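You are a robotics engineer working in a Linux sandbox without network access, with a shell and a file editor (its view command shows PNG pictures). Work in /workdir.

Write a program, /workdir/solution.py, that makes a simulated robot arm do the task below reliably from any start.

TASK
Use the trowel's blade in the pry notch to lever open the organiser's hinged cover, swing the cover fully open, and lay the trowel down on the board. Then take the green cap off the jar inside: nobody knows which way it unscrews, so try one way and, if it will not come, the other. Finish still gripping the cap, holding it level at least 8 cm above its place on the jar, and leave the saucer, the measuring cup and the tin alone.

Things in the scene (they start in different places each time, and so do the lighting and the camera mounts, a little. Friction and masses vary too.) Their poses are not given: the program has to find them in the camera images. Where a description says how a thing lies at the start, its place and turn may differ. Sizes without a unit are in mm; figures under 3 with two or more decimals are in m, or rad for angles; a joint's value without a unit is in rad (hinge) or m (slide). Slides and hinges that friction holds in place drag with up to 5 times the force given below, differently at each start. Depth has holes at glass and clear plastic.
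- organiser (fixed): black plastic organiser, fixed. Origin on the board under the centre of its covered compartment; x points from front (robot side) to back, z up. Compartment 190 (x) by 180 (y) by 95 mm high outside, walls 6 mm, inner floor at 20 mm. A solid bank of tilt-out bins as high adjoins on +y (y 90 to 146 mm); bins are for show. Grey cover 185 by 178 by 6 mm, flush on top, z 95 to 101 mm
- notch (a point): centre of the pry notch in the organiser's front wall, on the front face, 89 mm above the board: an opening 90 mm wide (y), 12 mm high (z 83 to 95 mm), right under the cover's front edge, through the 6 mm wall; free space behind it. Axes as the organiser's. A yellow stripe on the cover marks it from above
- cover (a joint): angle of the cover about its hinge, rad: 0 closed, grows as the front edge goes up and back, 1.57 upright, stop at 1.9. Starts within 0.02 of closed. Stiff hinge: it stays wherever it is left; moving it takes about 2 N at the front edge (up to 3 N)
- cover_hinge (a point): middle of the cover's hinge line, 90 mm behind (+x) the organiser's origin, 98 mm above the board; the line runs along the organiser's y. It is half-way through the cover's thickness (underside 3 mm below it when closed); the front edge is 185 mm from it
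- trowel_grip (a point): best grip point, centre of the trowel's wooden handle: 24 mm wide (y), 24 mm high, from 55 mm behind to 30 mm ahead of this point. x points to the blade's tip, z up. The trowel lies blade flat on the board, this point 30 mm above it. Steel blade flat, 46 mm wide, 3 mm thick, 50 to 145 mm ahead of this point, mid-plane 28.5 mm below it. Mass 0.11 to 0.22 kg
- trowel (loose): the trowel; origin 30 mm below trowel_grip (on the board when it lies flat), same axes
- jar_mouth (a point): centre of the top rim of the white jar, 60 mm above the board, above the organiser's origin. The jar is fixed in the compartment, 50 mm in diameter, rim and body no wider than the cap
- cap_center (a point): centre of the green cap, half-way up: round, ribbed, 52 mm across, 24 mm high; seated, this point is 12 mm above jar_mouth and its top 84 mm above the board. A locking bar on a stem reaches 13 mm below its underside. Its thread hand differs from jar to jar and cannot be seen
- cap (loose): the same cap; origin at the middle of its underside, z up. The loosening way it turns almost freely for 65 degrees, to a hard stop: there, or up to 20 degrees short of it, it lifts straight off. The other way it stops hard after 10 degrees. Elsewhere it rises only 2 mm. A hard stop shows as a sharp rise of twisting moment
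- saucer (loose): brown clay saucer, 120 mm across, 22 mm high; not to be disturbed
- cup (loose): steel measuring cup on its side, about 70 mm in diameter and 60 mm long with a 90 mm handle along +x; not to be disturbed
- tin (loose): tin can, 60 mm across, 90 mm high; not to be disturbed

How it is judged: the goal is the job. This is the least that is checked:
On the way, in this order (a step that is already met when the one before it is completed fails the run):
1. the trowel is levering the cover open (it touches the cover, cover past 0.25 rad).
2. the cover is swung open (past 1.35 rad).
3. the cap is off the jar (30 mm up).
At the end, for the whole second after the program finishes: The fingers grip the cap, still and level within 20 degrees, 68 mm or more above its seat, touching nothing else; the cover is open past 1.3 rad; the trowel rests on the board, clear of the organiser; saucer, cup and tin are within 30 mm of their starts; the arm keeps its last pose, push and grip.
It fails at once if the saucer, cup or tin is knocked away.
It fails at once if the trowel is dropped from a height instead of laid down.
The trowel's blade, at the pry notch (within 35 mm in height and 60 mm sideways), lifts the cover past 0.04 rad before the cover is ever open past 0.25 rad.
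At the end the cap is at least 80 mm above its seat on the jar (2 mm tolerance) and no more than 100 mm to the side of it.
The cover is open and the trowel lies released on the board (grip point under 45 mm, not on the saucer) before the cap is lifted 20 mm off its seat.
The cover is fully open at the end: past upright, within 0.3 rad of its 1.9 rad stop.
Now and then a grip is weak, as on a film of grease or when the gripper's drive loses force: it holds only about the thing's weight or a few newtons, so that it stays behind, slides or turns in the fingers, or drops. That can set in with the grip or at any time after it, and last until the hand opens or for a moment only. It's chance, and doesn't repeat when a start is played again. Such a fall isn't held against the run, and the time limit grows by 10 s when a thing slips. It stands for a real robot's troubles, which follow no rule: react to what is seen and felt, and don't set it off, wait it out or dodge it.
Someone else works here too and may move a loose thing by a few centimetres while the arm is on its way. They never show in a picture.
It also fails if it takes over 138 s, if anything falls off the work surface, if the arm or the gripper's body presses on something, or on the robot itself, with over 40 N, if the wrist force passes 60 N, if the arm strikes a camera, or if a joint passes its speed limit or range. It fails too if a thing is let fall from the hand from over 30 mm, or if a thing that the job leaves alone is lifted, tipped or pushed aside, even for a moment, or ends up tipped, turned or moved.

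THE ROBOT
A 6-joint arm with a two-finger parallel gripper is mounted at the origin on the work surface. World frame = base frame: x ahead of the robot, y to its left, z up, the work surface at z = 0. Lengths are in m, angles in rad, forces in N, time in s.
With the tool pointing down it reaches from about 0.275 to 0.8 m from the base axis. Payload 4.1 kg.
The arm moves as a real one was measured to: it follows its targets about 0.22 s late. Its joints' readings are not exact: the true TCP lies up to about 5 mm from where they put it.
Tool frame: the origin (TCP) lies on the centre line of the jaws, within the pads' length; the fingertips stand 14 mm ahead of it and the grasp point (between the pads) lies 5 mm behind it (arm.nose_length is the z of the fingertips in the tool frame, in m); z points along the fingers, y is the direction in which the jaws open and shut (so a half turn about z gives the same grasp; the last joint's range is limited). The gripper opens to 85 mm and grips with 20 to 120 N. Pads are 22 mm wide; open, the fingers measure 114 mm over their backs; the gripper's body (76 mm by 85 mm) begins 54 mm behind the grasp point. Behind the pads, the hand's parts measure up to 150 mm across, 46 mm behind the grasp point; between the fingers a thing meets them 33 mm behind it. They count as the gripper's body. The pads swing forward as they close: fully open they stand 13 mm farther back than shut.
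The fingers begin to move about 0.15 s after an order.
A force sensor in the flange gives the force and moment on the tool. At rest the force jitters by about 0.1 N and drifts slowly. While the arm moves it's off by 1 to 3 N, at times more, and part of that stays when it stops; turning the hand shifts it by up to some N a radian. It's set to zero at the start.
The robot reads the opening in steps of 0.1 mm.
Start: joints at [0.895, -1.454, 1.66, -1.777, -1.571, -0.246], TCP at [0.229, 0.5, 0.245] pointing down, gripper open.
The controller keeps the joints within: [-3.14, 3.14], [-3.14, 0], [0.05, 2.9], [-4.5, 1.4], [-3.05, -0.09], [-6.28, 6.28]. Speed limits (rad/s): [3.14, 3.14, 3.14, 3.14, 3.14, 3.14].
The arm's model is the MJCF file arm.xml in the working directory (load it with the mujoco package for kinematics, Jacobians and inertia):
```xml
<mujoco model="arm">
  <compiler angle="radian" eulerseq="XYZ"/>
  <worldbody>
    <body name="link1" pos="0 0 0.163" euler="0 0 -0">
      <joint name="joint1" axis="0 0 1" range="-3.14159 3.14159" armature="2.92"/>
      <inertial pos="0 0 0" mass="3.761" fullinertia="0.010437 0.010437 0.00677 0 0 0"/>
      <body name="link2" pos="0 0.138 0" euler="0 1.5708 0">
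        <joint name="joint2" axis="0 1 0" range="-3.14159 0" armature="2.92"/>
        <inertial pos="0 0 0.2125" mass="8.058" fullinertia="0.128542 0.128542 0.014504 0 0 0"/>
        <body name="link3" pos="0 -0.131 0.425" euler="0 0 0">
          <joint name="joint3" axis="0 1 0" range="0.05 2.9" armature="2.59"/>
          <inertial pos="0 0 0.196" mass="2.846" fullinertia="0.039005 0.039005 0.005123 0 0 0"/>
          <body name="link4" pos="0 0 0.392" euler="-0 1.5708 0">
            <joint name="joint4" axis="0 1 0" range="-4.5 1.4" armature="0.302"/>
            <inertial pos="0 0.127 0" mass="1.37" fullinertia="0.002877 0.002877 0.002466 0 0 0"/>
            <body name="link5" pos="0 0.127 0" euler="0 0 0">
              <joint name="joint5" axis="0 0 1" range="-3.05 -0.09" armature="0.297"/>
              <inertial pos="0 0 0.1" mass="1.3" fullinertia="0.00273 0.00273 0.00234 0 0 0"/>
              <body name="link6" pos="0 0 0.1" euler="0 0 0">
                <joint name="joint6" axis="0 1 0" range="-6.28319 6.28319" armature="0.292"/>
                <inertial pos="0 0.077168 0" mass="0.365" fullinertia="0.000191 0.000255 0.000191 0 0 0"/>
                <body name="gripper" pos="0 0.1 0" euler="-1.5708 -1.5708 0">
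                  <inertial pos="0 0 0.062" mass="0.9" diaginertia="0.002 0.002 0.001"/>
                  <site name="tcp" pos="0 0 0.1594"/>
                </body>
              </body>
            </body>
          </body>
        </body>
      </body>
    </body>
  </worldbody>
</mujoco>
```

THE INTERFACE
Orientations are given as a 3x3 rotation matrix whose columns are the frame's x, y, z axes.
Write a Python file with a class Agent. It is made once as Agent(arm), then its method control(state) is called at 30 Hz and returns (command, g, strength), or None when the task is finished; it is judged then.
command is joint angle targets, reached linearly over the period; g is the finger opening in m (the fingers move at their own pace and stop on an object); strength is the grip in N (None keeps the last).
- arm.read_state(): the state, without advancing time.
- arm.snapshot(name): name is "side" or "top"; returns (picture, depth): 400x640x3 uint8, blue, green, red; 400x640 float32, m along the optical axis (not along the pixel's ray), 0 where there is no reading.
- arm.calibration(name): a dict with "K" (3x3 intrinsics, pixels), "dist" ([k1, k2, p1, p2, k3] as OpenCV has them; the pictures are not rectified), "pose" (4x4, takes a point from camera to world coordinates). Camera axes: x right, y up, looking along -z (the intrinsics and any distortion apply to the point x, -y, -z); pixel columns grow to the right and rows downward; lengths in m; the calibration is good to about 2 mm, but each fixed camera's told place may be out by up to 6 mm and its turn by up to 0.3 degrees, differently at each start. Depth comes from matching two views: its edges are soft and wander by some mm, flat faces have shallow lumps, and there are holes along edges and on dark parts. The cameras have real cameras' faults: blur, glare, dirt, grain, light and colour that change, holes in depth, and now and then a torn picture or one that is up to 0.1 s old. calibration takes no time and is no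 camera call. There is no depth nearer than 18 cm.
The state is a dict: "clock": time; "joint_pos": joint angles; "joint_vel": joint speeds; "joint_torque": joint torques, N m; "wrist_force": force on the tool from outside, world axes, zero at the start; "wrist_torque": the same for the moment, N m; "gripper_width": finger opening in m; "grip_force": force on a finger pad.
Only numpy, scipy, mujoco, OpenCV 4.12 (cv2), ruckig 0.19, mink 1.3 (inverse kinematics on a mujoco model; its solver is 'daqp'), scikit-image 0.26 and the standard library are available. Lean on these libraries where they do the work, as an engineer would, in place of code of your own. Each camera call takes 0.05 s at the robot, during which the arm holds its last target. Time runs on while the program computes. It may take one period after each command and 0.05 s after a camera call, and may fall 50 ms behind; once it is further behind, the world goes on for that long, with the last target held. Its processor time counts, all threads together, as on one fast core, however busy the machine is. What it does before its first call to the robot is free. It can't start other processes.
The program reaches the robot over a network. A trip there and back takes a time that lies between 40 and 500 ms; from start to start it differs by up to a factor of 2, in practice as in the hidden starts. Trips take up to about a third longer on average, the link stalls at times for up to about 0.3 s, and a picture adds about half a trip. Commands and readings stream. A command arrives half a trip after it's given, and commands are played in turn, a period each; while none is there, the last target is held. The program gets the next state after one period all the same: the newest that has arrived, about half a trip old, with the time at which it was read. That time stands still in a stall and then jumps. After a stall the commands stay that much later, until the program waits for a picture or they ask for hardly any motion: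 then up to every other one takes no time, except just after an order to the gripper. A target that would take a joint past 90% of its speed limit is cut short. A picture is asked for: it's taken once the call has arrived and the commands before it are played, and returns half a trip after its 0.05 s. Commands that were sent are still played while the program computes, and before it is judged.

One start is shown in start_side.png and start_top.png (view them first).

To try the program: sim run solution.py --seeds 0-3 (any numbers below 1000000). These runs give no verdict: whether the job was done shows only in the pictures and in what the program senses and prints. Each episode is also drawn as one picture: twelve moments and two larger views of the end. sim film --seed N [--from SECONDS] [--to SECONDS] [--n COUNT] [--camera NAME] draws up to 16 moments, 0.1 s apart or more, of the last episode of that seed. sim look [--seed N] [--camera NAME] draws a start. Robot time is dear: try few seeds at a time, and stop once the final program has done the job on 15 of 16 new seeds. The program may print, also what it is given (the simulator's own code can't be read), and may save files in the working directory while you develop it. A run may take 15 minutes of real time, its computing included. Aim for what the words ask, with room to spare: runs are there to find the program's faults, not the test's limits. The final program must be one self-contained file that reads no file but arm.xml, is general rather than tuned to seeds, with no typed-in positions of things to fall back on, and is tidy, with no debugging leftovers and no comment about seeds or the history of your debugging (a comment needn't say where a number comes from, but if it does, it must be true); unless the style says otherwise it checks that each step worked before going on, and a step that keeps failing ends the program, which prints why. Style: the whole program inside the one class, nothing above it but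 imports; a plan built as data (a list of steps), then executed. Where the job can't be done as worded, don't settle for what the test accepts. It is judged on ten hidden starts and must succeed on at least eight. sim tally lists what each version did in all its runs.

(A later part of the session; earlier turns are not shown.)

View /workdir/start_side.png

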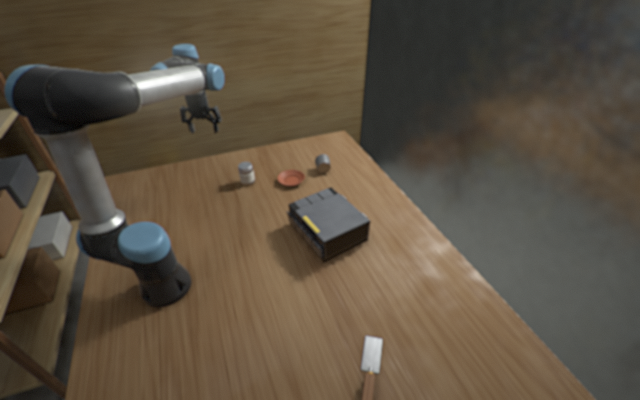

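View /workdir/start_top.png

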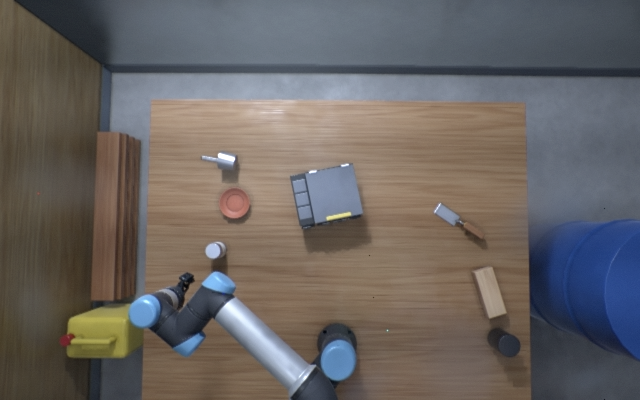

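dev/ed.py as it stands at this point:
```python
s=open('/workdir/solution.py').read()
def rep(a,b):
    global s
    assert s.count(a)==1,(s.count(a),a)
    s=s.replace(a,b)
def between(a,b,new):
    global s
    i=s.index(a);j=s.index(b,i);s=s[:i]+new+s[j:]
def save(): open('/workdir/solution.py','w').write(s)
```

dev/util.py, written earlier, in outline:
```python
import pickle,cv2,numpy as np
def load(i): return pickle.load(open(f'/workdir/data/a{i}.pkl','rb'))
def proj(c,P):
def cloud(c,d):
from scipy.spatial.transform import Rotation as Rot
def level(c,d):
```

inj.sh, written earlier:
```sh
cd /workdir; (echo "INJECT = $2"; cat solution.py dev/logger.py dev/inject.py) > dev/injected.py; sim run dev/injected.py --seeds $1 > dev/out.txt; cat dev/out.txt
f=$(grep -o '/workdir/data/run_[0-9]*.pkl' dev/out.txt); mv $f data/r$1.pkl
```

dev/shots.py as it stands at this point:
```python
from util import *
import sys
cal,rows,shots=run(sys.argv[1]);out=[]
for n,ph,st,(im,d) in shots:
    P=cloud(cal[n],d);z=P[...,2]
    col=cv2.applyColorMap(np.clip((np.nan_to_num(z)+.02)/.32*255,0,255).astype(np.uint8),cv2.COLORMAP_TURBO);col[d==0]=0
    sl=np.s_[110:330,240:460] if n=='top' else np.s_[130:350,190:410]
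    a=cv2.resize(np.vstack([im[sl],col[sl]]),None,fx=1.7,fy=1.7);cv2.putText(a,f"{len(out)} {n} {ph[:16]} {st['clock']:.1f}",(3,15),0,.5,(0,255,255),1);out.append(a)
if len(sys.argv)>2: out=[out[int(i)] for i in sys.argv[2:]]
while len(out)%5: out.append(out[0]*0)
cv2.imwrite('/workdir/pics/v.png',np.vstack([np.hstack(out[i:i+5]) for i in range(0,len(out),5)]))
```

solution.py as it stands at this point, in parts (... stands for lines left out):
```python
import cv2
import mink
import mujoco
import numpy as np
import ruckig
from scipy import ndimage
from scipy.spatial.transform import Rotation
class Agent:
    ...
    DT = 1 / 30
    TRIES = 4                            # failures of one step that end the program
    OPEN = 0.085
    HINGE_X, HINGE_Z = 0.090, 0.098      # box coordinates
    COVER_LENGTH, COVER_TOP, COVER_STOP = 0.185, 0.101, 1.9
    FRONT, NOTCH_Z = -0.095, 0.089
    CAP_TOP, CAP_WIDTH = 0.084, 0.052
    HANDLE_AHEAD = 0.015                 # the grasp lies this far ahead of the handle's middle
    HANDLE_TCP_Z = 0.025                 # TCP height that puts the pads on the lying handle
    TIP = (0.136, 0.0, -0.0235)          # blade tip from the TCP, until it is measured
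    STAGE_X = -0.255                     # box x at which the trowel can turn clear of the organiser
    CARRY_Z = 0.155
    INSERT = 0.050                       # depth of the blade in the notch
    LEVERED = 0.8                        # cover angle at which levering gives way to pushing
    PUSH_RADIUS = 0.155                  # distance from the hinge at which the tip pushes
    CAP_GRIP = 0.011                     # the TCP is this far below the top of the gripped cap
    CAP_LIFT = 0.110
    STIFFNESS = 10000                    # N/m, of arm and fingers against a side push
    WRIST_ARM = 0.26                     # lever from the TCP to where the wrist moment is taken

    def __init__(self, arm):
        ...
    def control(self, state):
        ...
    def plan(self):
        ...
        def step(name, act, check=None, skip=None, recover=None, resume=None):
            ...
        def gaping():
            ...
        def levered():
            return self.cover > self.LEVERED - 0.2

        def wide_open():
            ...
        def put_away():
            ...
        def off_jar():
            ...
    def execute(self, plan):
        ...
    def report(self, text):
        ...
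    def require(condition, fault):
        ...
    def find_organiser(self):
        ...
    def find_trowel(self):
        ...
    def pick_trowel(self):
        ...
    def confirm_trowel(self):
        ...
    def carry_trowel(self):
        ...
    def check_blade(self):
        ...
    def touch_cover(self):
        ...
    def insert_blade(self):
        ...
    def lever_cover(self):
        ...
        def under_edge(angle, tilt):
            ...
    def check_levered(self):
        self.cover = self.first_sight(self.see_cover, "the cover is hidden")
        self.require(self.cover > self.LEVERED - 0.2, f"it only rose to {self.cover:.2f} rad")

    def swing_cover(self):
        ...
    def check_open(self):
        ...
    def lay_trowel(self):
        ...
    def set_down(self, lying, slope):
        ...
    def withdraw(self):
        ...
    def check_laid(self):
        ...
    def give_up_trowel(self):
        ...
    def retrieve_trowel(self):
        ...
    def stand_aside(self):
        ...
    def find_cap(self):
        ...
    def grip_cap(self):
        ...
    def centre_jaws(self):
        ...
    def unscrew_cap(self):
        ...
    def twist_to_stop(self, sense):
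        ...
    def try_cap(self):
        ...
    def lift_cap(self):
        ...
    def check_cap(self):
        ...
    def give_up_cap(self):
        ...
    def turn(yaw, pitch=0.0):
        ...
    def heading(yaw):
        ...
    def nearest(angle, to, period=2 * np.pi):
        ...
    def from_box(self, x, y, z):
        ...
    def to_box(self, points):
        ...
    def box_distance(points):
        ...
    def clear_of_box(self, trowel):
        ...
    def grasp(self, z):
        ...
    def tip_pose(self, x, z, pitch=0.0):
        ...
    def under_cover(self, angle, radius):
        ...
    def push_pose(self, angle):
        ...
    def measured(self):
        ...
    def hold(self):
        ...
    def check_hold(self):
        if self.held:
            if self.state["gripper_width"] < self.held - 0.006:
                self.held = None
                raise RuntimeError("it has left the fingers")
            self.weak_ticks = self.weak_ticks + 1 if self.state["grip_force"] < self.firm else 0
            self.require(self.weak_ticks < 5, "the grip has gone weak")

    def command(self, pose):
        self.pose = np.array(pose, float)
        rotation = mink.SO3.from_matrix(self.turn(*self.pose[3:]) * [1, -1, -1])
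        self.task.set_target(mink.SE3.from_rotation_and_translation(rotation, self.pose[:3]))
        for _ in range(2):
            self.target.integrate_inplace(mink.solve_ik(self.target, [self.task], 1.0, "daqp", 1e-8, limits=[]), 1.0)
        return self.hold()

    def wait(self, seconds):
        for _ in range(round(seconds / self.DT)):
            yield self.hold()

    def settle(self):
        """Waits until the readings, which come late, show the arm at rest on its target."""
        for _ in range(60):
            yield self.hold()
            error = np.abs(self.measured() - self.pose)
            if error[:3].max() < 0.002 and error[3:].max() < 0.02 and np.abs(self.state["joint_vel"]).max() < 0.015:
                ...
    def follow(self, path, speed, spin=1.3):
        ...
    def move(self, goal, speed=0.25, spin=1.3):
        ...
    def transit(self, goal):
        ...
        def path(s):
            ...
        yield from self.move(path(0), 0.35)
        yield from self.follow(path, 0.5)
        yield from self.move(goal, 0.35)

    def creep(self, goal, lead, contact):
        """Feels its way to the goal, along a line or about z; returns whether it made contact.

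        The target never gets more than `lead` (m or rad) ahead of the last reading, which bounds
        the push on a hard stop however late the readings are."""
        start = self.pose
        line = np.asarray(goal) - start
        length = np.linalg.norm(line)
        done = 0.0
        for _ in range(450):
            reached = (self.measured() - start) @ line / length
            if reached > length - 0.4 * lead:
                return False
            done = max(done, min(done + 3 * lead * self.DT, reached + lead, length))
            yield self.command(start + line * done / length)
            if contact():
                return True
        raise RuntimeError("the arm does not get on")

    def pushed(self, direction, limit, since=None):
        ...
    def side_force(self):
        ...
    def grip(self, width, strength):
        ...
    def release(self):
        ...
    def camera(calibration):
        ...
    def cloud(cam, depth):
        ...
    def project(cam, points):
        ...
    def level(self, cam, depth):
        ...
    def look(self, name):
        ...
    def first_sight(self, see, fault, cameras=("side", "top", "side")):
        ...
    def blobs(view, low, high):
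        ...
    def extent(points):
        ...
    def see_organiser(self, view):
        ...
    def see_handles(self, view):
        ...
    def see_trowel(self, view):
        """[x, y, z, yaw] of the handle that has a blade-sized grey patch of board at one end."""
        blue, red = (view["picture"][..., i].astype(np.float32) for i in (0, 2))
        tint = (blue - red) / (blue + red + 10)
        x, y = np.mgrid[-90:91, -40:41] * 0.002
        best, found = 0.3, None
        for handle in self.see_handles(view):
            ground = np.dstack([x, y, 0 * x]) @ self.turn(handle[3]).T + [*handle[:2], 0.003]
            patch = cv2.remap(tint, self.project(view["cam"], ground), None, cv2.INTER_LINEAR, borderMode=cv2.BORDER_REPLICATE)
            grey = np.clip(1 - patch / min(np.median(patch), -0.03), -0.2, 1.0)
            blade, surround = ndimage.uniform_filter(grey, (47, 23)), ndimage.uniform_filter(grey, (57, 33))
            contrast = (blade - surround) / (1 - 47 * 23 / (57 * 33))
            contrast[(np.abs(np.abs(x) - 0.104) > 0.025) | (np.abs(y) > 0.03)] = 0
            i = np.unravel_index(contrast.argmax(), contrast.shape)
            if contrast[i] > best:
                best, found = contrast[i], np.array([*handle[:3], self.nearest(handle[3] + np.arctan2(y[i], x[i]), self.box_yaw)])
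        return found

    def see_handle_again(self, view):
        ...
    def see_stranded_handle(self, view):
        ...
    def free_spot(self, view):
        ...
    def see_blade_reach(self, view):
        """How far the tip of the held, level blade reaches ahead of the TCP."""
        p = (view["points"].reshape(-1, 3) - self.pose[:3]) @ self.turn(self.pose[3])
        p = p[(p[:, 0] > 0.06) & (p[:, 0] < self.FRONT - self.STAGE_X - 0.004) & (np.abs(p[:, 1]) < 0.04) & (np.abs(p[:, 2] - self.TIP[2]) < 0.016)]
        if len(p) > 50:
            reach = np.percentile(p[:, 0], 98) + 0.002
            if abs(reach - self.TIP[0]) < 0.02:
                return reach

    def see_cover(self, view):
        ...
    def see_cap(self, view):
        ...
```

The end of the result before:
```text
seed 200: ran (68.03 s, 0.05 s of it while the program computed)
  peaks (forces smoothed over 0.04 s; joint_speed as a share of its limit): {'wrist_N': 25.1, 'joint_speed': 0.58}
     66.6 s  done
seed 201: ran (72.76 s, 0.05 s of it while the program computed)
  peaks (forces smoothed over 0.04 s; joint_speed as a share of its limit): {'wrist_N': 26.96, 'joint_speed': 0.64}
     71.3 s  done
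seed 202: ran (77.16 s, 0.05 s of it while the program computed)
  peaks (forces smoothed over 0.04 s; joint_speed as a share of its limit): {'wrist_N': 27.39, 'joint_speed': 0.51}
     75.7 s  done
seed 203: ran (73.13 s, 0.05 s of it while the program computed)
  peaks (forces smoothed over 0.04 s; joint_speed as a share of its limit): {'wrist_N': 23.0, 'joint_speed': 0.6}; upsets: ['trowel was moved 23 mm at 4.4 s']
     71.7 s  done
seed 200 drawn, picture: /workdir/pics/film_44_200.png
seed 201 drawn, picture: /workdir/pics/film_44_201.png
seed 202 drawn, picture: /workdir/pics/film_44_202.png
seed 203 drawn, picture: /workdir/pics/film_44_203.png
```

```bash
cd /workdir; cat > dev/e9.py <<'E'
from ed import *
rep("Feels its way to the goal, along a line or about z; returns","Feels its way along a line to the goal; returns")
rep("`lead` (m or rad) ahead","`lead` ahead")
rep('''            patch = cv2.remap(tint, self.project(view["cam"], ground), None, cv2.INTER_LINEAR, borderMode=cv2.BORDER_REPLICATE)
''','''            pixels = self.project(view["cam"], ground)
            patch = cv2.remap(tint, pixels, None, cv2.INTER_LINEAR, borderMode=cv2.BORDER_REPLICATE)
''')
rep('''                best, found = contrast[i], np.array([*handle[:3], self.nearest(handle[3] + np.arctan2(y[i], x[i]), self.box_yaw)])
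''','''                yaw = self.nearest(handle[3] + np.arctan2(y[i], x[i]), self.box_yaw)
                best, found = contrast[i], np.array([*handle[:3], yaw])
''')
rep('''        p = p[(p[:, 0] > 0.06) & (p[:, 0] < self.FRONT - self.STAGE_X - 0.004) & (np.abs(p[:, 1]) < 0.04) & (np.abs(p[:, 2] - self.TIP[2]) < 0.016)]
''','''        ahead = (p[:, 0] > 0.06) & (p[:, 0] < self.FRONT - self.STAGE_X - 0.004)
        p = p[ahead & (np.abs(p[:, 1]) < 0.04) & (np.abs(p[:, 2] - self.TIP[2]) < 0.016)]
''')
save()
E
cd dev; python e9.py; cd ..; bash dev/inj.sh 201 "('lift the cap', 1.2, 0.0517, False)" | sed '3,22d';  bash dev/inj.sh 200 "('slide', 5.3, 0.030, False)" | sed '3,11d'
```

```text
seed 201: ran (91.34 s)
  peaks (forces smoothed over 0.04 s; joint_speed as a share of its limit): {'wrist_N': 27.02, 'joint_speed': 0.64}
     68.3 s  lift the cap
     70.5 s  could not lift the cap: the grip has gone weak
     79.0 s  find the cap
            see_cap [0.6481 0.0131 0.0806]
     79.6 s  grip the cap
     84.8 s  unscrew the cap
     86.8 s  lift the cap
            see_final [-0.0117 -0.0045  0.0005]
     89.9 s  done
seed 201 drawn, picture: /workdir/pics/film_45_201.png
1 run
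seed 200: ran (100.6 s, 0.05 s of it while the program computed)
  peaks (forces smoothed over 0.04 s; joint_speed as a share of its limit): {'wrist_N': 23.97, 'joint_speed': 0.58}
     12.3 s  find the trowel
     12.8 s  pick up the trowel
            see_handle_again [ 0.5671 -0.253   0.0423 -1.8364]
     19.1 s  carry it to the notch
            see_blade_reach 0.1333
     23.1 s  feel the cover's height
     27.5 s  slide the blade in
     33.3 s  lever the cover
     33.4 s  could not lever the cover: the grip has gone weak
     34.8 s  could not lever the cover: it has left the fingers
            see_cover 0.0
     36.9 s  find the trowel
     37.8 s  could not find the trowel: it is not in the pictures
     39.4 s  find the trowel
     39.9 s  pick up the trowel
            see_handle_again [ 0.2906  0.1842  0.0423 -0.2983]
     45.4 s  carry it to the notch
            see_blade_reach 0.1417
     46.6 s  feel the cover's height
     50.5 s  slide the blade in
     56.4 s  lever the cover
            see_cover 0.796
     61.6 s  swing the cover open
            see_cover 1.9244
     69.7 s  lay the trowel down
            see_trowel [ 0.2989 -0.0541  0.0405 -0.0828]
     79.3 s  find the cap
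            see_cap [0.5557 0.1218 0.0798]
     79.8 s  grip the cap
     89.2 s  unscrew the cap
     96.4 s  lift the cap
            see_final [-0.0061 -0.0104 -0.0031]
     99.2 s  done
seed 200 drawn, picture: /workdir/pics/film_46_200.png
1 run
```

```bash
cd /workdir; md5sum solution.py; for r in 300-303 304-307; do sim run solution.py --seeds $r > dev/f_$r.txt; grep -E "^seed.*(ran|stopped)|peaks|could not|giving|done" dev/f_$r.txt | sed 's/peaks (.*limit)://'; done
```

```text
a98ce3568172cfc180af5ecace991ee2  solution.py
seed 300: ran (75.58 s, 0.06 s of it while the program computed)
   {'wrist_N': 25.74, 'joint_speed': 0.64}; upsets: ['trowel was moved 15 mm at 5.1 s']
     74.1 s  done
seed 301: ran (78.82 s, 0.05 s of it while the program computed)
   {'wrist_N': 24.23, 'joint_speed': 0.54}; upsets: ['trowel was moved 23 mm at 4.9 s']
     77.3 s  done
seed 302: ran (71.78 s, 0.06 s of it while the program computed)
   {'wrist_N': 27.79, 'joint_speed': 0.61}; upsets: ['trowel was moved 35 mm at 4.3 s']
     70.3 s  done
seed 303: ran (78.91 s, 0.06 s of it while the program computed)
   {'wrist_N': 29.58, 'joint_speed': 0.6}
     77.4 s  done
seed 304: ran (89.99 s)
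   {'wrist_N': 27.27, 'joint_speed': 0.61}
     67.0 s  could not unscrew the cap: the grip has gone weak
     88.5 s  done
seed 305: ran (99.46 s)
   {'wrist_N': 26.7, 'joint_speed': 0.61}; upsets: ['trowel was moved 32 mm at 3.8 s']
      8.6 s  could not pick up the trowel: the grip has gone weak
     10.1 s  could not pick up the trowel: it has left the fingers
     20.9 s  could not pick up the trowel: the grip has gone weak
     98.0 s  done
seed 306: ran (79.94 s)
   {'wrist_N': 27.51, 'joint_speed': 0.54}; upsets: ['trowel was moved 31 mm at 4.9 s']
     78.5 s  done
seed 307: ran (71.57 s, 0.05 s of it while the program computed)
   {'wrist_N': 26.39, 'joint_speed': 0.63}
     70.1 s  done
```

```bash
cd /workdir; for r in 308-311 312-315; do sim run solution.py --seeds $r > dev/f_$r.txt; grep -E "^seed.*(ran|stopped)|peaks|could not|giving|done" dev/f_$r.txt | sed 's/peaks (.*limit)://'; done
python - <<'E'
import cv2,glob,numpy as np
o=[]
for s in range(300,316):
    im=cv2.imread(glob.glob(f'pics/film_*_{s}.png')[0]);a=im[735:1075,760:1160].copy();cv2.putText(a,str(s),(5,20),0,.7,(0,255,255),2);o.append(cv2.resize(a,None,fx=1.2,fy=1.2))
cv2.imwrite('pics/v.png',np.vstack([np.hstack(o[i:i+4]) for i in range(0,16,4)]))
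E
```

View /workdir/pics/v.png

```text
seed 308: ran (78.45 s)
   {'wrist_N': 27.88, 'joint_speed': 0.55}; upsets: ['trowel was moved 21 mm at 4.5 s']
     59.5 s  could not unscrew the cap: the grip has gone weak
     77.0 s  done
seed 309: ran (71.19 s)
   {'wrist_N': 28.18, 'joint_speed': 0.61}
     69.7 s  done
seed 310: ran (75.92 s)
   {'wrist_N': 27.75, 'joint_speed': 0.6}
     74.4 s  done
seed 311: ran (65.28 s)
   {'wrist_N': 26.78, 'joint_speed': 0.53}
     63.9 s  done
seed 312: ran (102.76 s)
   {'wrist_N': 28.18, 'joint_speed': 0.55}; upsets: ['trowel was moved 31 mm at 5.0 s']
      9.6 s  could not pick up the trowel: the grip has gone weak
     11.2 s  could not pick up the trowel: it has left the fingers
     75.4 s  could not grip the cap: the fingers closed to 51 mm with 11 N
    101.3 s  done
seed 313: ran (70.8 s)
   {'wrist_N': 26.71, 'joint_speed': 0.55}; upsets: ['trowel was moved 16 mm at 3.9 s']
     69.4 s  done
seed 314: stopped at 25.20 s: the arm or the gripper's body pressed on something with over 40 N (gripper body on cover_c0) (25.2 s)
   {'wrist_N': 36.02, 'joint_speed': 0.6}; upsets: ['trowel was moved 18 mm at 3.6 s']
seed 315: ran (89.18 s)
   {'wrist_N': 28.09, 'joint_speed': 0.58}
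     14.3 s  could not carry it to the notch: the blade is not where it should be in the fingers
     87.7 s  done
```

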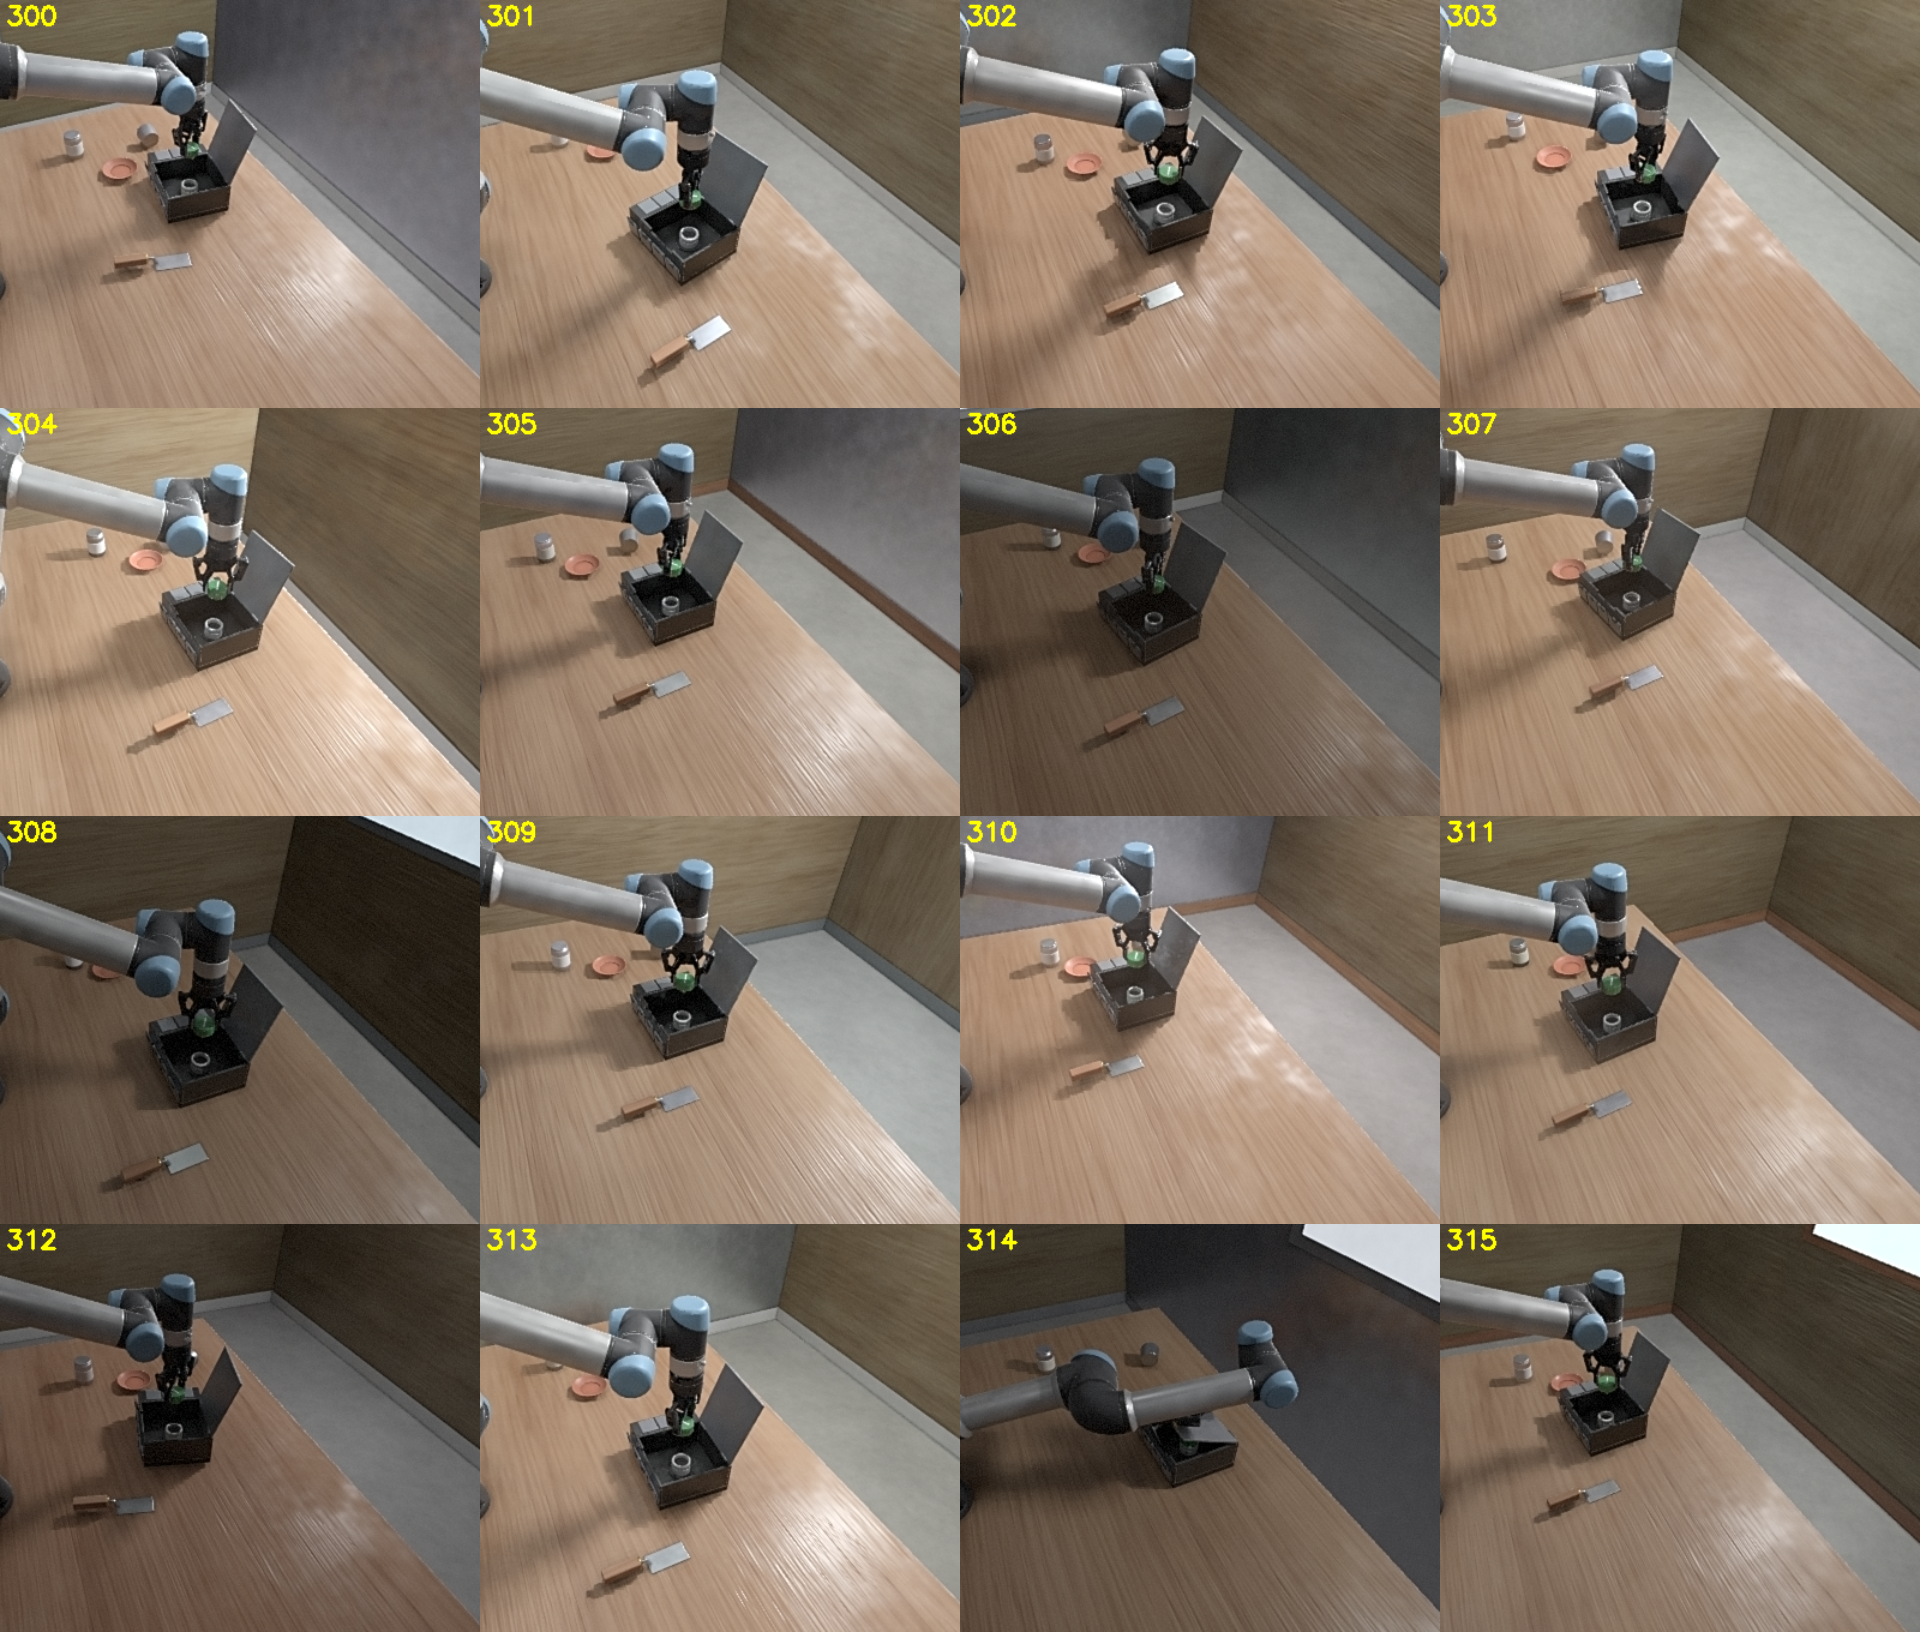

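```bash
cd /workdir; sed -n '/seed 314: /,/seed 315: /p' dev/f_312-315.txt; sim film --seed 314 --from 18 --to 25.2 --n 16 --camera side
```

```text
seed 314: stopped at 25.20 s: the arm or the gripper's body pressed on something with over 40 N (gripper body on cover_c0) (25.2 s)
  peaks (forces smoothed over 0.04 s; joint_speed as a share of its limit): {'wrist_N': 36.02, 'joint_speed': 0.6}; upsets: ['trowel was moved 18 mm at 3.6 s']
  printed:
      0.0 s  find the organiser
      0.7 s  find the trowel
      1.2 s  pick up the trowel
      8.7 s  carry it to the notch
     10.7 s  feel the cover's height
     15.0 s  slide the blade in
     20.8 s  lever the cover
seed 315: ran (89.18 s)
picture: /workdir/pics/part_4_314.png
```

View /workdir/pics/part_4_314.png

```bash
cd /workdir; sim film --seed 314 --from 23.7 --to 25.2 --n 4 --camera side;  sim film --seed 314 --from 22.2 --to 25.2 --n 12 --camera top
```

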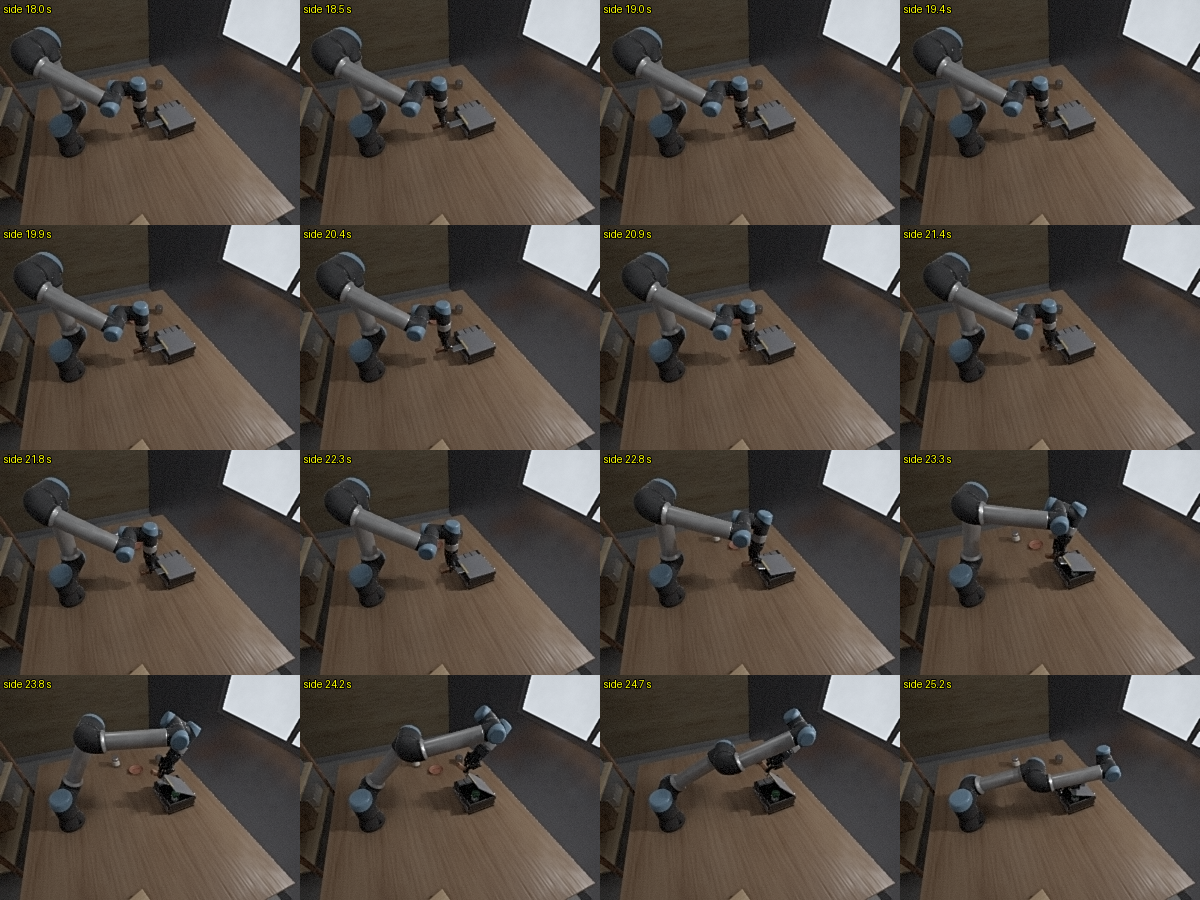

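```text
picture: /workdir/pics/part_5_314.png
picture: /workdir/pics/part_6_314.png
```

```bash
cd /workdir; cat > dev/reach.py <<'E'
from util import *
import sys;sys.path.insert(0,'/workdir')
from solution import Agent
D=load(0)
class A:
    def calibration(s,n):return D['cal'][n]
a=Agent(A());a.state=D['state']
for x in(.5,.56,.62,.65,.67,.70):
  out=[]
  for L in(.5,.55,.6,.7,.8):
    worst=9;v=0
    for y,yaw in((0,0),(-.16,.3),(-.16,-.3),(.16,.3),(.16,-.3)):
        a.LEVERED=L;a.box=np.array([x,y,0]);a.box_yaw=yaw;a.tip=np.array([.126,0,-.0235]);a.cover=0
        a.target.update(D['state']['joint_pos']);a.pose=a.measured()
        list(a.transit(a.tip_pose(-.045,.089)))
        q=[c[0] for c in a.lever_cover()]+[c[0] for c in a.follow(lambda s:a.push_pose(L-.1+s*(2.1-L)),.1)]
        q=np.array(q);worst=min(worst,q[:,2].min());v=max(v,abs(np.diff(q,axis=0)).max()*30)
    out.append(f'L{L}: elbow {worst:5.2f} v {v:4.1f}')
  print(x,' | '.join(out))
E
python dev/reach.py
```

```text
0.5 L0.5: elbow  1.60 v  1.7 | L0.55: elbow  1.53 v  1.7 | L0.6: elbow  1.45 v  1.7 | L0.7: elbow  1.29 v  1.7 | L0.8: elbow  1.12 v  1.7
0.56 L0.5: elbow  1.43 v  1.9 | L0.55: elbow  1.35 v  1.8 | L0.6: elbow  1.26 v  1.8 | L0.7: elbow  1.08 v  1.8 | L0.8: elbow  0.86 v  1.9
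0.62 L0.5: elbow  1.23 v  2.0 | L0.55: elbow  1.14 v  2.0 | L0.6: elbow  1.03 v  2.0 | L0.7: elbow  0.80 v  2.0 | L0.8: elbow  0.48 v  2.2
0.65 L0.5: elbow  1.12 v  2.1 | L0.55: elbow  1.01 v  2.1 | L0.6: elbow  0.90 v  2.1 | L0.7: elbow  0.62 v  2.1 | L0.8: elbow -2.08 v 38.5
0.67 L0.5: elbow  1.04 v  2.1 | L0.55: elbow  0.92 v  2.1 | L0.6: elbow  0.80 v  2.1 | L0.7: elbow  0.45 v  2.3 | L0.8: elbow -2.08 v 1391.6
0.7 L0.5: elbow  0.90 v  2.2 | L0.55: elbow  0.77 v  2.2 | L0.6: elbow  0.61 v  2.2 | L0.7: elbow -2.01 v 15.9 | L0.8: elbow -1738.35 v 48864.7
```

```bash
cd /workdir; cat > dev/e10.py <<'E'
from ed import *
import ed
rep("    LEVERED = 0.8                        # cover angle at which levering gives way to pushing\n","    LEVERED = 0.6                        # cover angle where pushing takes over; more tilt needs more reach\n")
ed.s=ed.s.replace("self.LEVERED - 0.2","self.LEVERED - 0.15")
between("    def command(self","    def wait(",'''    def command(self, pose):
        before = self.target.q.copy()
        rotation = mink.SO3.from_matrix(self.turn(*pose[3:]) * [1, -1, -1])
        self.task.set_target(mink.SE3.from_rotation_and_translation(rotation, pose[:3]))
        for _ in range(2):
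            self.target.integrate_inplace(mink.solve_ik(self.target, [self.task], 1.0, "daqp", 1e-8, limits=[]), 1.0)
        if self.target.q[2] < 0.25 or np.abs(self.target.q - before).max() > 0.15:       # the elbow is nearly straight
            self.target.update(before)
            raise RuntimeError("it is out of reach")
        self.pose = pose
        return self.hold()

''')
save()
E
cd dev; python e10.py; cd ..; sed -i 's/for L in(.5,.55,.6,.7,.8)/for L in(.6,)/' dev/reach.py; python dev/reach.py; md5sum solution.py
for r in 314 400-403; do sim run solution.py --seeds $r > dev/f_$r.txt; grep -E "^seed.*(ran|stopped)|peaks|could not|giving|done" dev/f_$r.txt | sed 's/peaks (.*limit)://'; done
```

```text
0.5 L0.6: elbow  1.45 v  1.7
0.56 L0.6: elbow  1.26 v  1.8
0.62 L0.6: elbow  1.03 v  2.0
0.65 L0.6: elbow  0.90 v  2.1
0.67 L0.6: elbow  0.80 v  2.1
0.7 L0.6: elbow  0.61 v  2.2
86cf7d6b126295472933e77d92231a0a  solution.py
seed 314: ran (64.86 s)
   {'wrist_N': 27.74, 'joint_speed': 0.61}; upsets: ['trowel was moved 18 mm at 3.6 s']
     63.4 s  done
seed 400: ran (79.48 s)
   {'wrist_N': 31.54, 'joint_speed': 0.54}
     78.0 s  done
seed 401: ran (91.62 s)
   {'wrist_N': 28.7, 'joint_speed': 0.5}; upsets: ['trowel was moved 19 mm at 4.2 s']
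      9.2 s  could not pick up the trowel: the grip has gone weak
     90.1 s  done
seed 402: ran (87.78 s)
   {'wrist_N': 30.3, 'joint_speed': 0.56}; upsets: ['trowel was moved 20 mm at 4.8 s']
     68.2 s  could not unscrew the cap: the grip has gone weak
     86.3 s  done
seed 403: ran (90.12 s)
   {'wrist_N': 28.79, 'joint_speed': 0.57}; upsets: ['trowel was moved 28 mm at 4.7 s']
      9.7 s  could not pick up the trowel: the grip has gone weak
     10.7 s  could not pick up the trowel: it has left the fingers
     88.6 s  done
```

```bash
cd /workdir; for r in 404-407 408-411 412-415; do sim run solution.py --seeds $r > dev/f_$r.txt; grep -E "^seed.*(ran|stopped)|peaks|could not|giving|done" dev/f_$r.txt | sed 's/peaks (.*limit)://'; done
python - <<'E'
import cv2,glob,numpy as np
o=[]
for s in range(400,416):
    im=cv2.imread(glob.glob(f'pics/film_*_{s}.png')[0]);a=im[735:1075,760:1160].copy();cv2.putText(a,str(s),(5,20),0,.7,(0,255,255),2);o.append(cv2.resize(a,None,fx=1.2,fy=1.2))
cv2.imwrite('pics/v.png',np.vstack([np.hstack(o[i:i+4]) for i in range(0,16,4)]))
E
sim tally solution.py | tail -8; md5sum solution.py
```

View /workdir/pics/v.png

```text
seed 404: ran (78.84 s)
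   {'wrist_N': 26.08, 'joint_speed': 0.52}; upsets: ['trowel was moved 27 mm at 4.1 s']
     54.0 s  could not unscrew the cap: the grip has gone weak
     61.4 s  could not unscrew the cap: the grip has gone weak
     77.4 s  done
seed 405: ran (87.57 s)
   {'wrist_N': 28.22, 'joint_speed': 0.55}
     13.3 s  could not carry it to the notch: the blade is not where it should be in the fingers
     86.1 s  done
seed 406: ran (70.65 s)
   {'wrist_N': 27.09, 'joint_speed': 0.52}
     69.2 s  done
seed 407: ran (80.14 s)
   {'wrist_N': 28.06, 'joint_speed': 0.58}
     78.6 s  done
seed 408: ran (73.34 s)
   {'wrist_N': 29.28, 'joint_speed': 0.56}; upsets: ['trowel was moved 26 mm at 4.1 s']
     71.9 s  done
seed 409: ran (74.68 s)
   {'wrist_N': 31.4, 'joint_speed': 0.49}
     57.9 s  could not unscrew the cap: the grip has gone weak
     73.2 s  done
seed 410: ran (73.78 s)
   {'wrist_N': 27.98, 'joint_speed': 0.62}
     72.3 s  done
seed 411: ran (79.13 s)
   {'wrist_N': 27.75, 'joint_speed': 0.58}; upsets: ['trowel was moved 29 mm at 4.5 s']
     77.7 s  done
seed 412: ran (93.64 s)
   {'wrist_N': 25.53, 'joint_speed': 0.61}
      8.9 s  could not pick up the trowel: the grip has gone weak
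     92.2 s  done
seed 413: ran (84.18 s)
   {'wrist_N': 26.63, 'joint_speed': 0.6}; upsets: ['trowel was moved 29 mm at 4.1 s']
      8.6 s  could not pick up the trowel: the grip has gone weak
     82.7 s  done
seed 414: ran (68.53 s)
   {'wrist_N': 26.47, 'joint_speed': 0.5}
     67.1 s  done
seed 415: ran (69.03 s)
   {'wrist_N': 23.71, 'joint_speed': 0.58}
     67.6 s  done
version 14, dev/injected.py: 1 runs, on seeds 4; peak wrist force 11 N, highest fall 123 mm, largest shift of a thing to be left alone 0 mm
version 15, dev/injected.py: 1 runs, on seeds 5; peak wrist force 28 N, highest fall 63 mm, largest shift of a thing to be left alone 0 mm
version 16, dev/logged.py: 4 runs, on seeds 100-103; peak wrist force 30 N, highest fall 0 mm, largest shift of a thing to be left alone 0 mm
version 17, solution.py: 4 runs, on seeds 200-203; peak wrist force 27 N, highest fall 0 mm, largest shift of a thing to be left alone 0 mm
version 18, dev/injected.py: 1 runs, on seeds 201; peak wrist force 27 N, highest fall 0 mm, largest shift of a thing to be left alone 0 mm
version 19, dev/injected.py: 1 runs, on seeds 200; peak wrist force 24 N, highest fall 18 mm, largest shift of a thing to be left alone 0 mm
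version 20, solution.py: 16 runs, on seeds 300-315; peak wrist force 36 N, highest fall 2 mm, largest shift of a thing to be left alone 0 mm
version 21, solution.py as it stands: 17 runs, on seeds 314,400-415; peak wrist force 32 N, highest fall 2 mm, largest shift of a thing to be left alone 0 mm
86cf7d6b126295472933e77d92231a0a  solution.py
```

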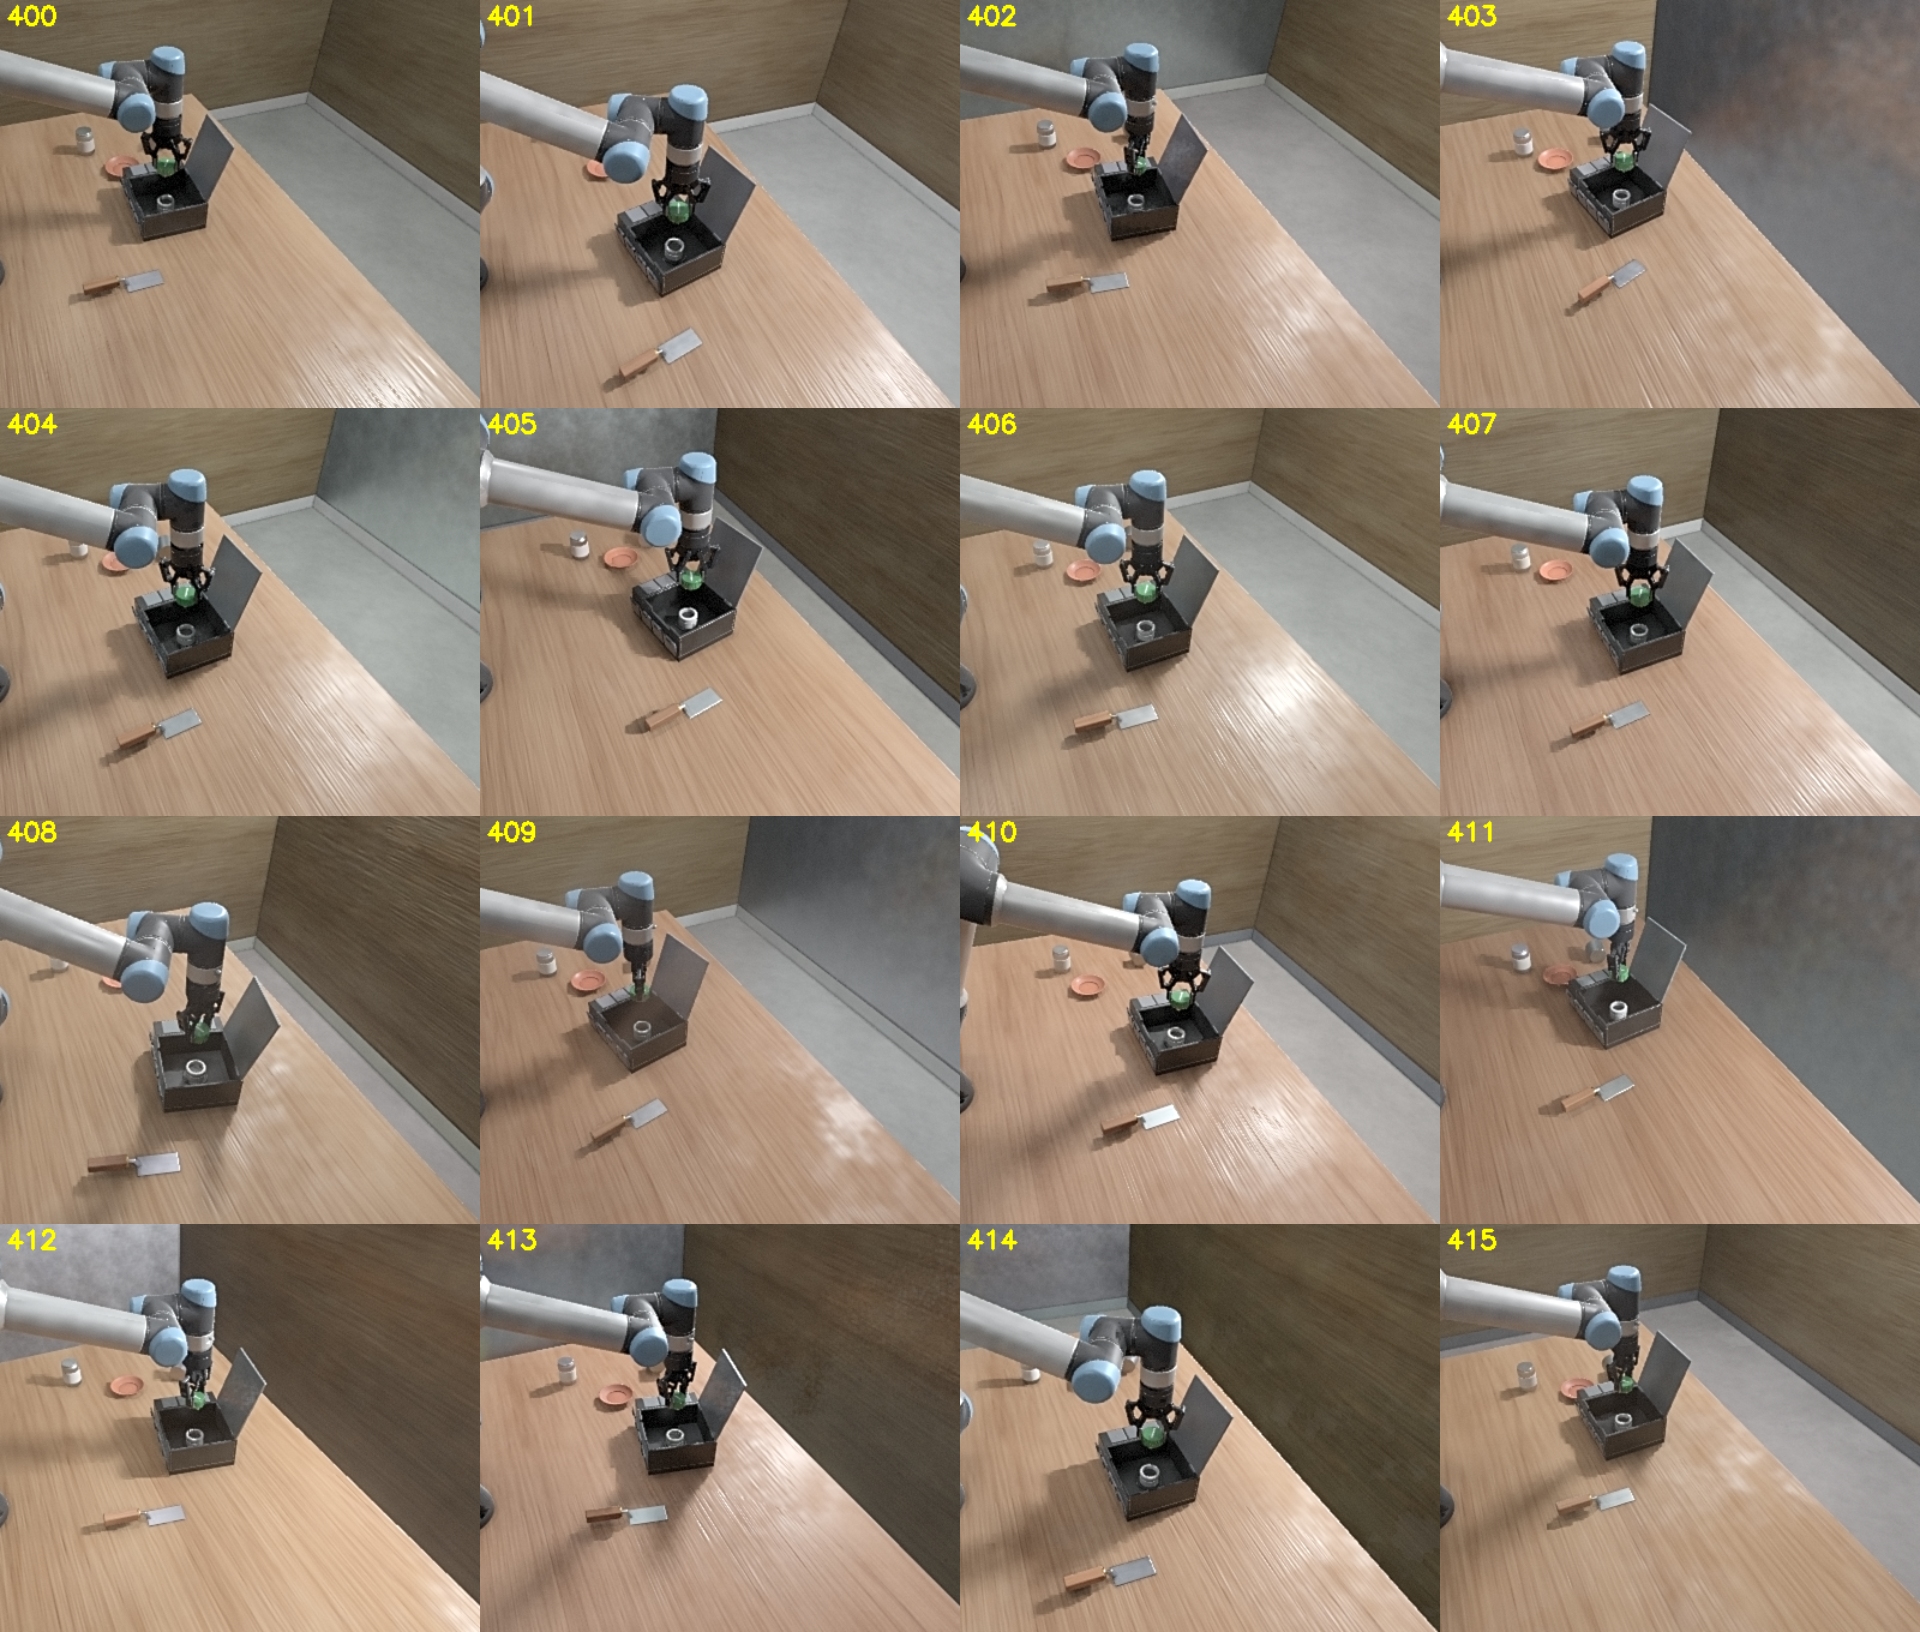

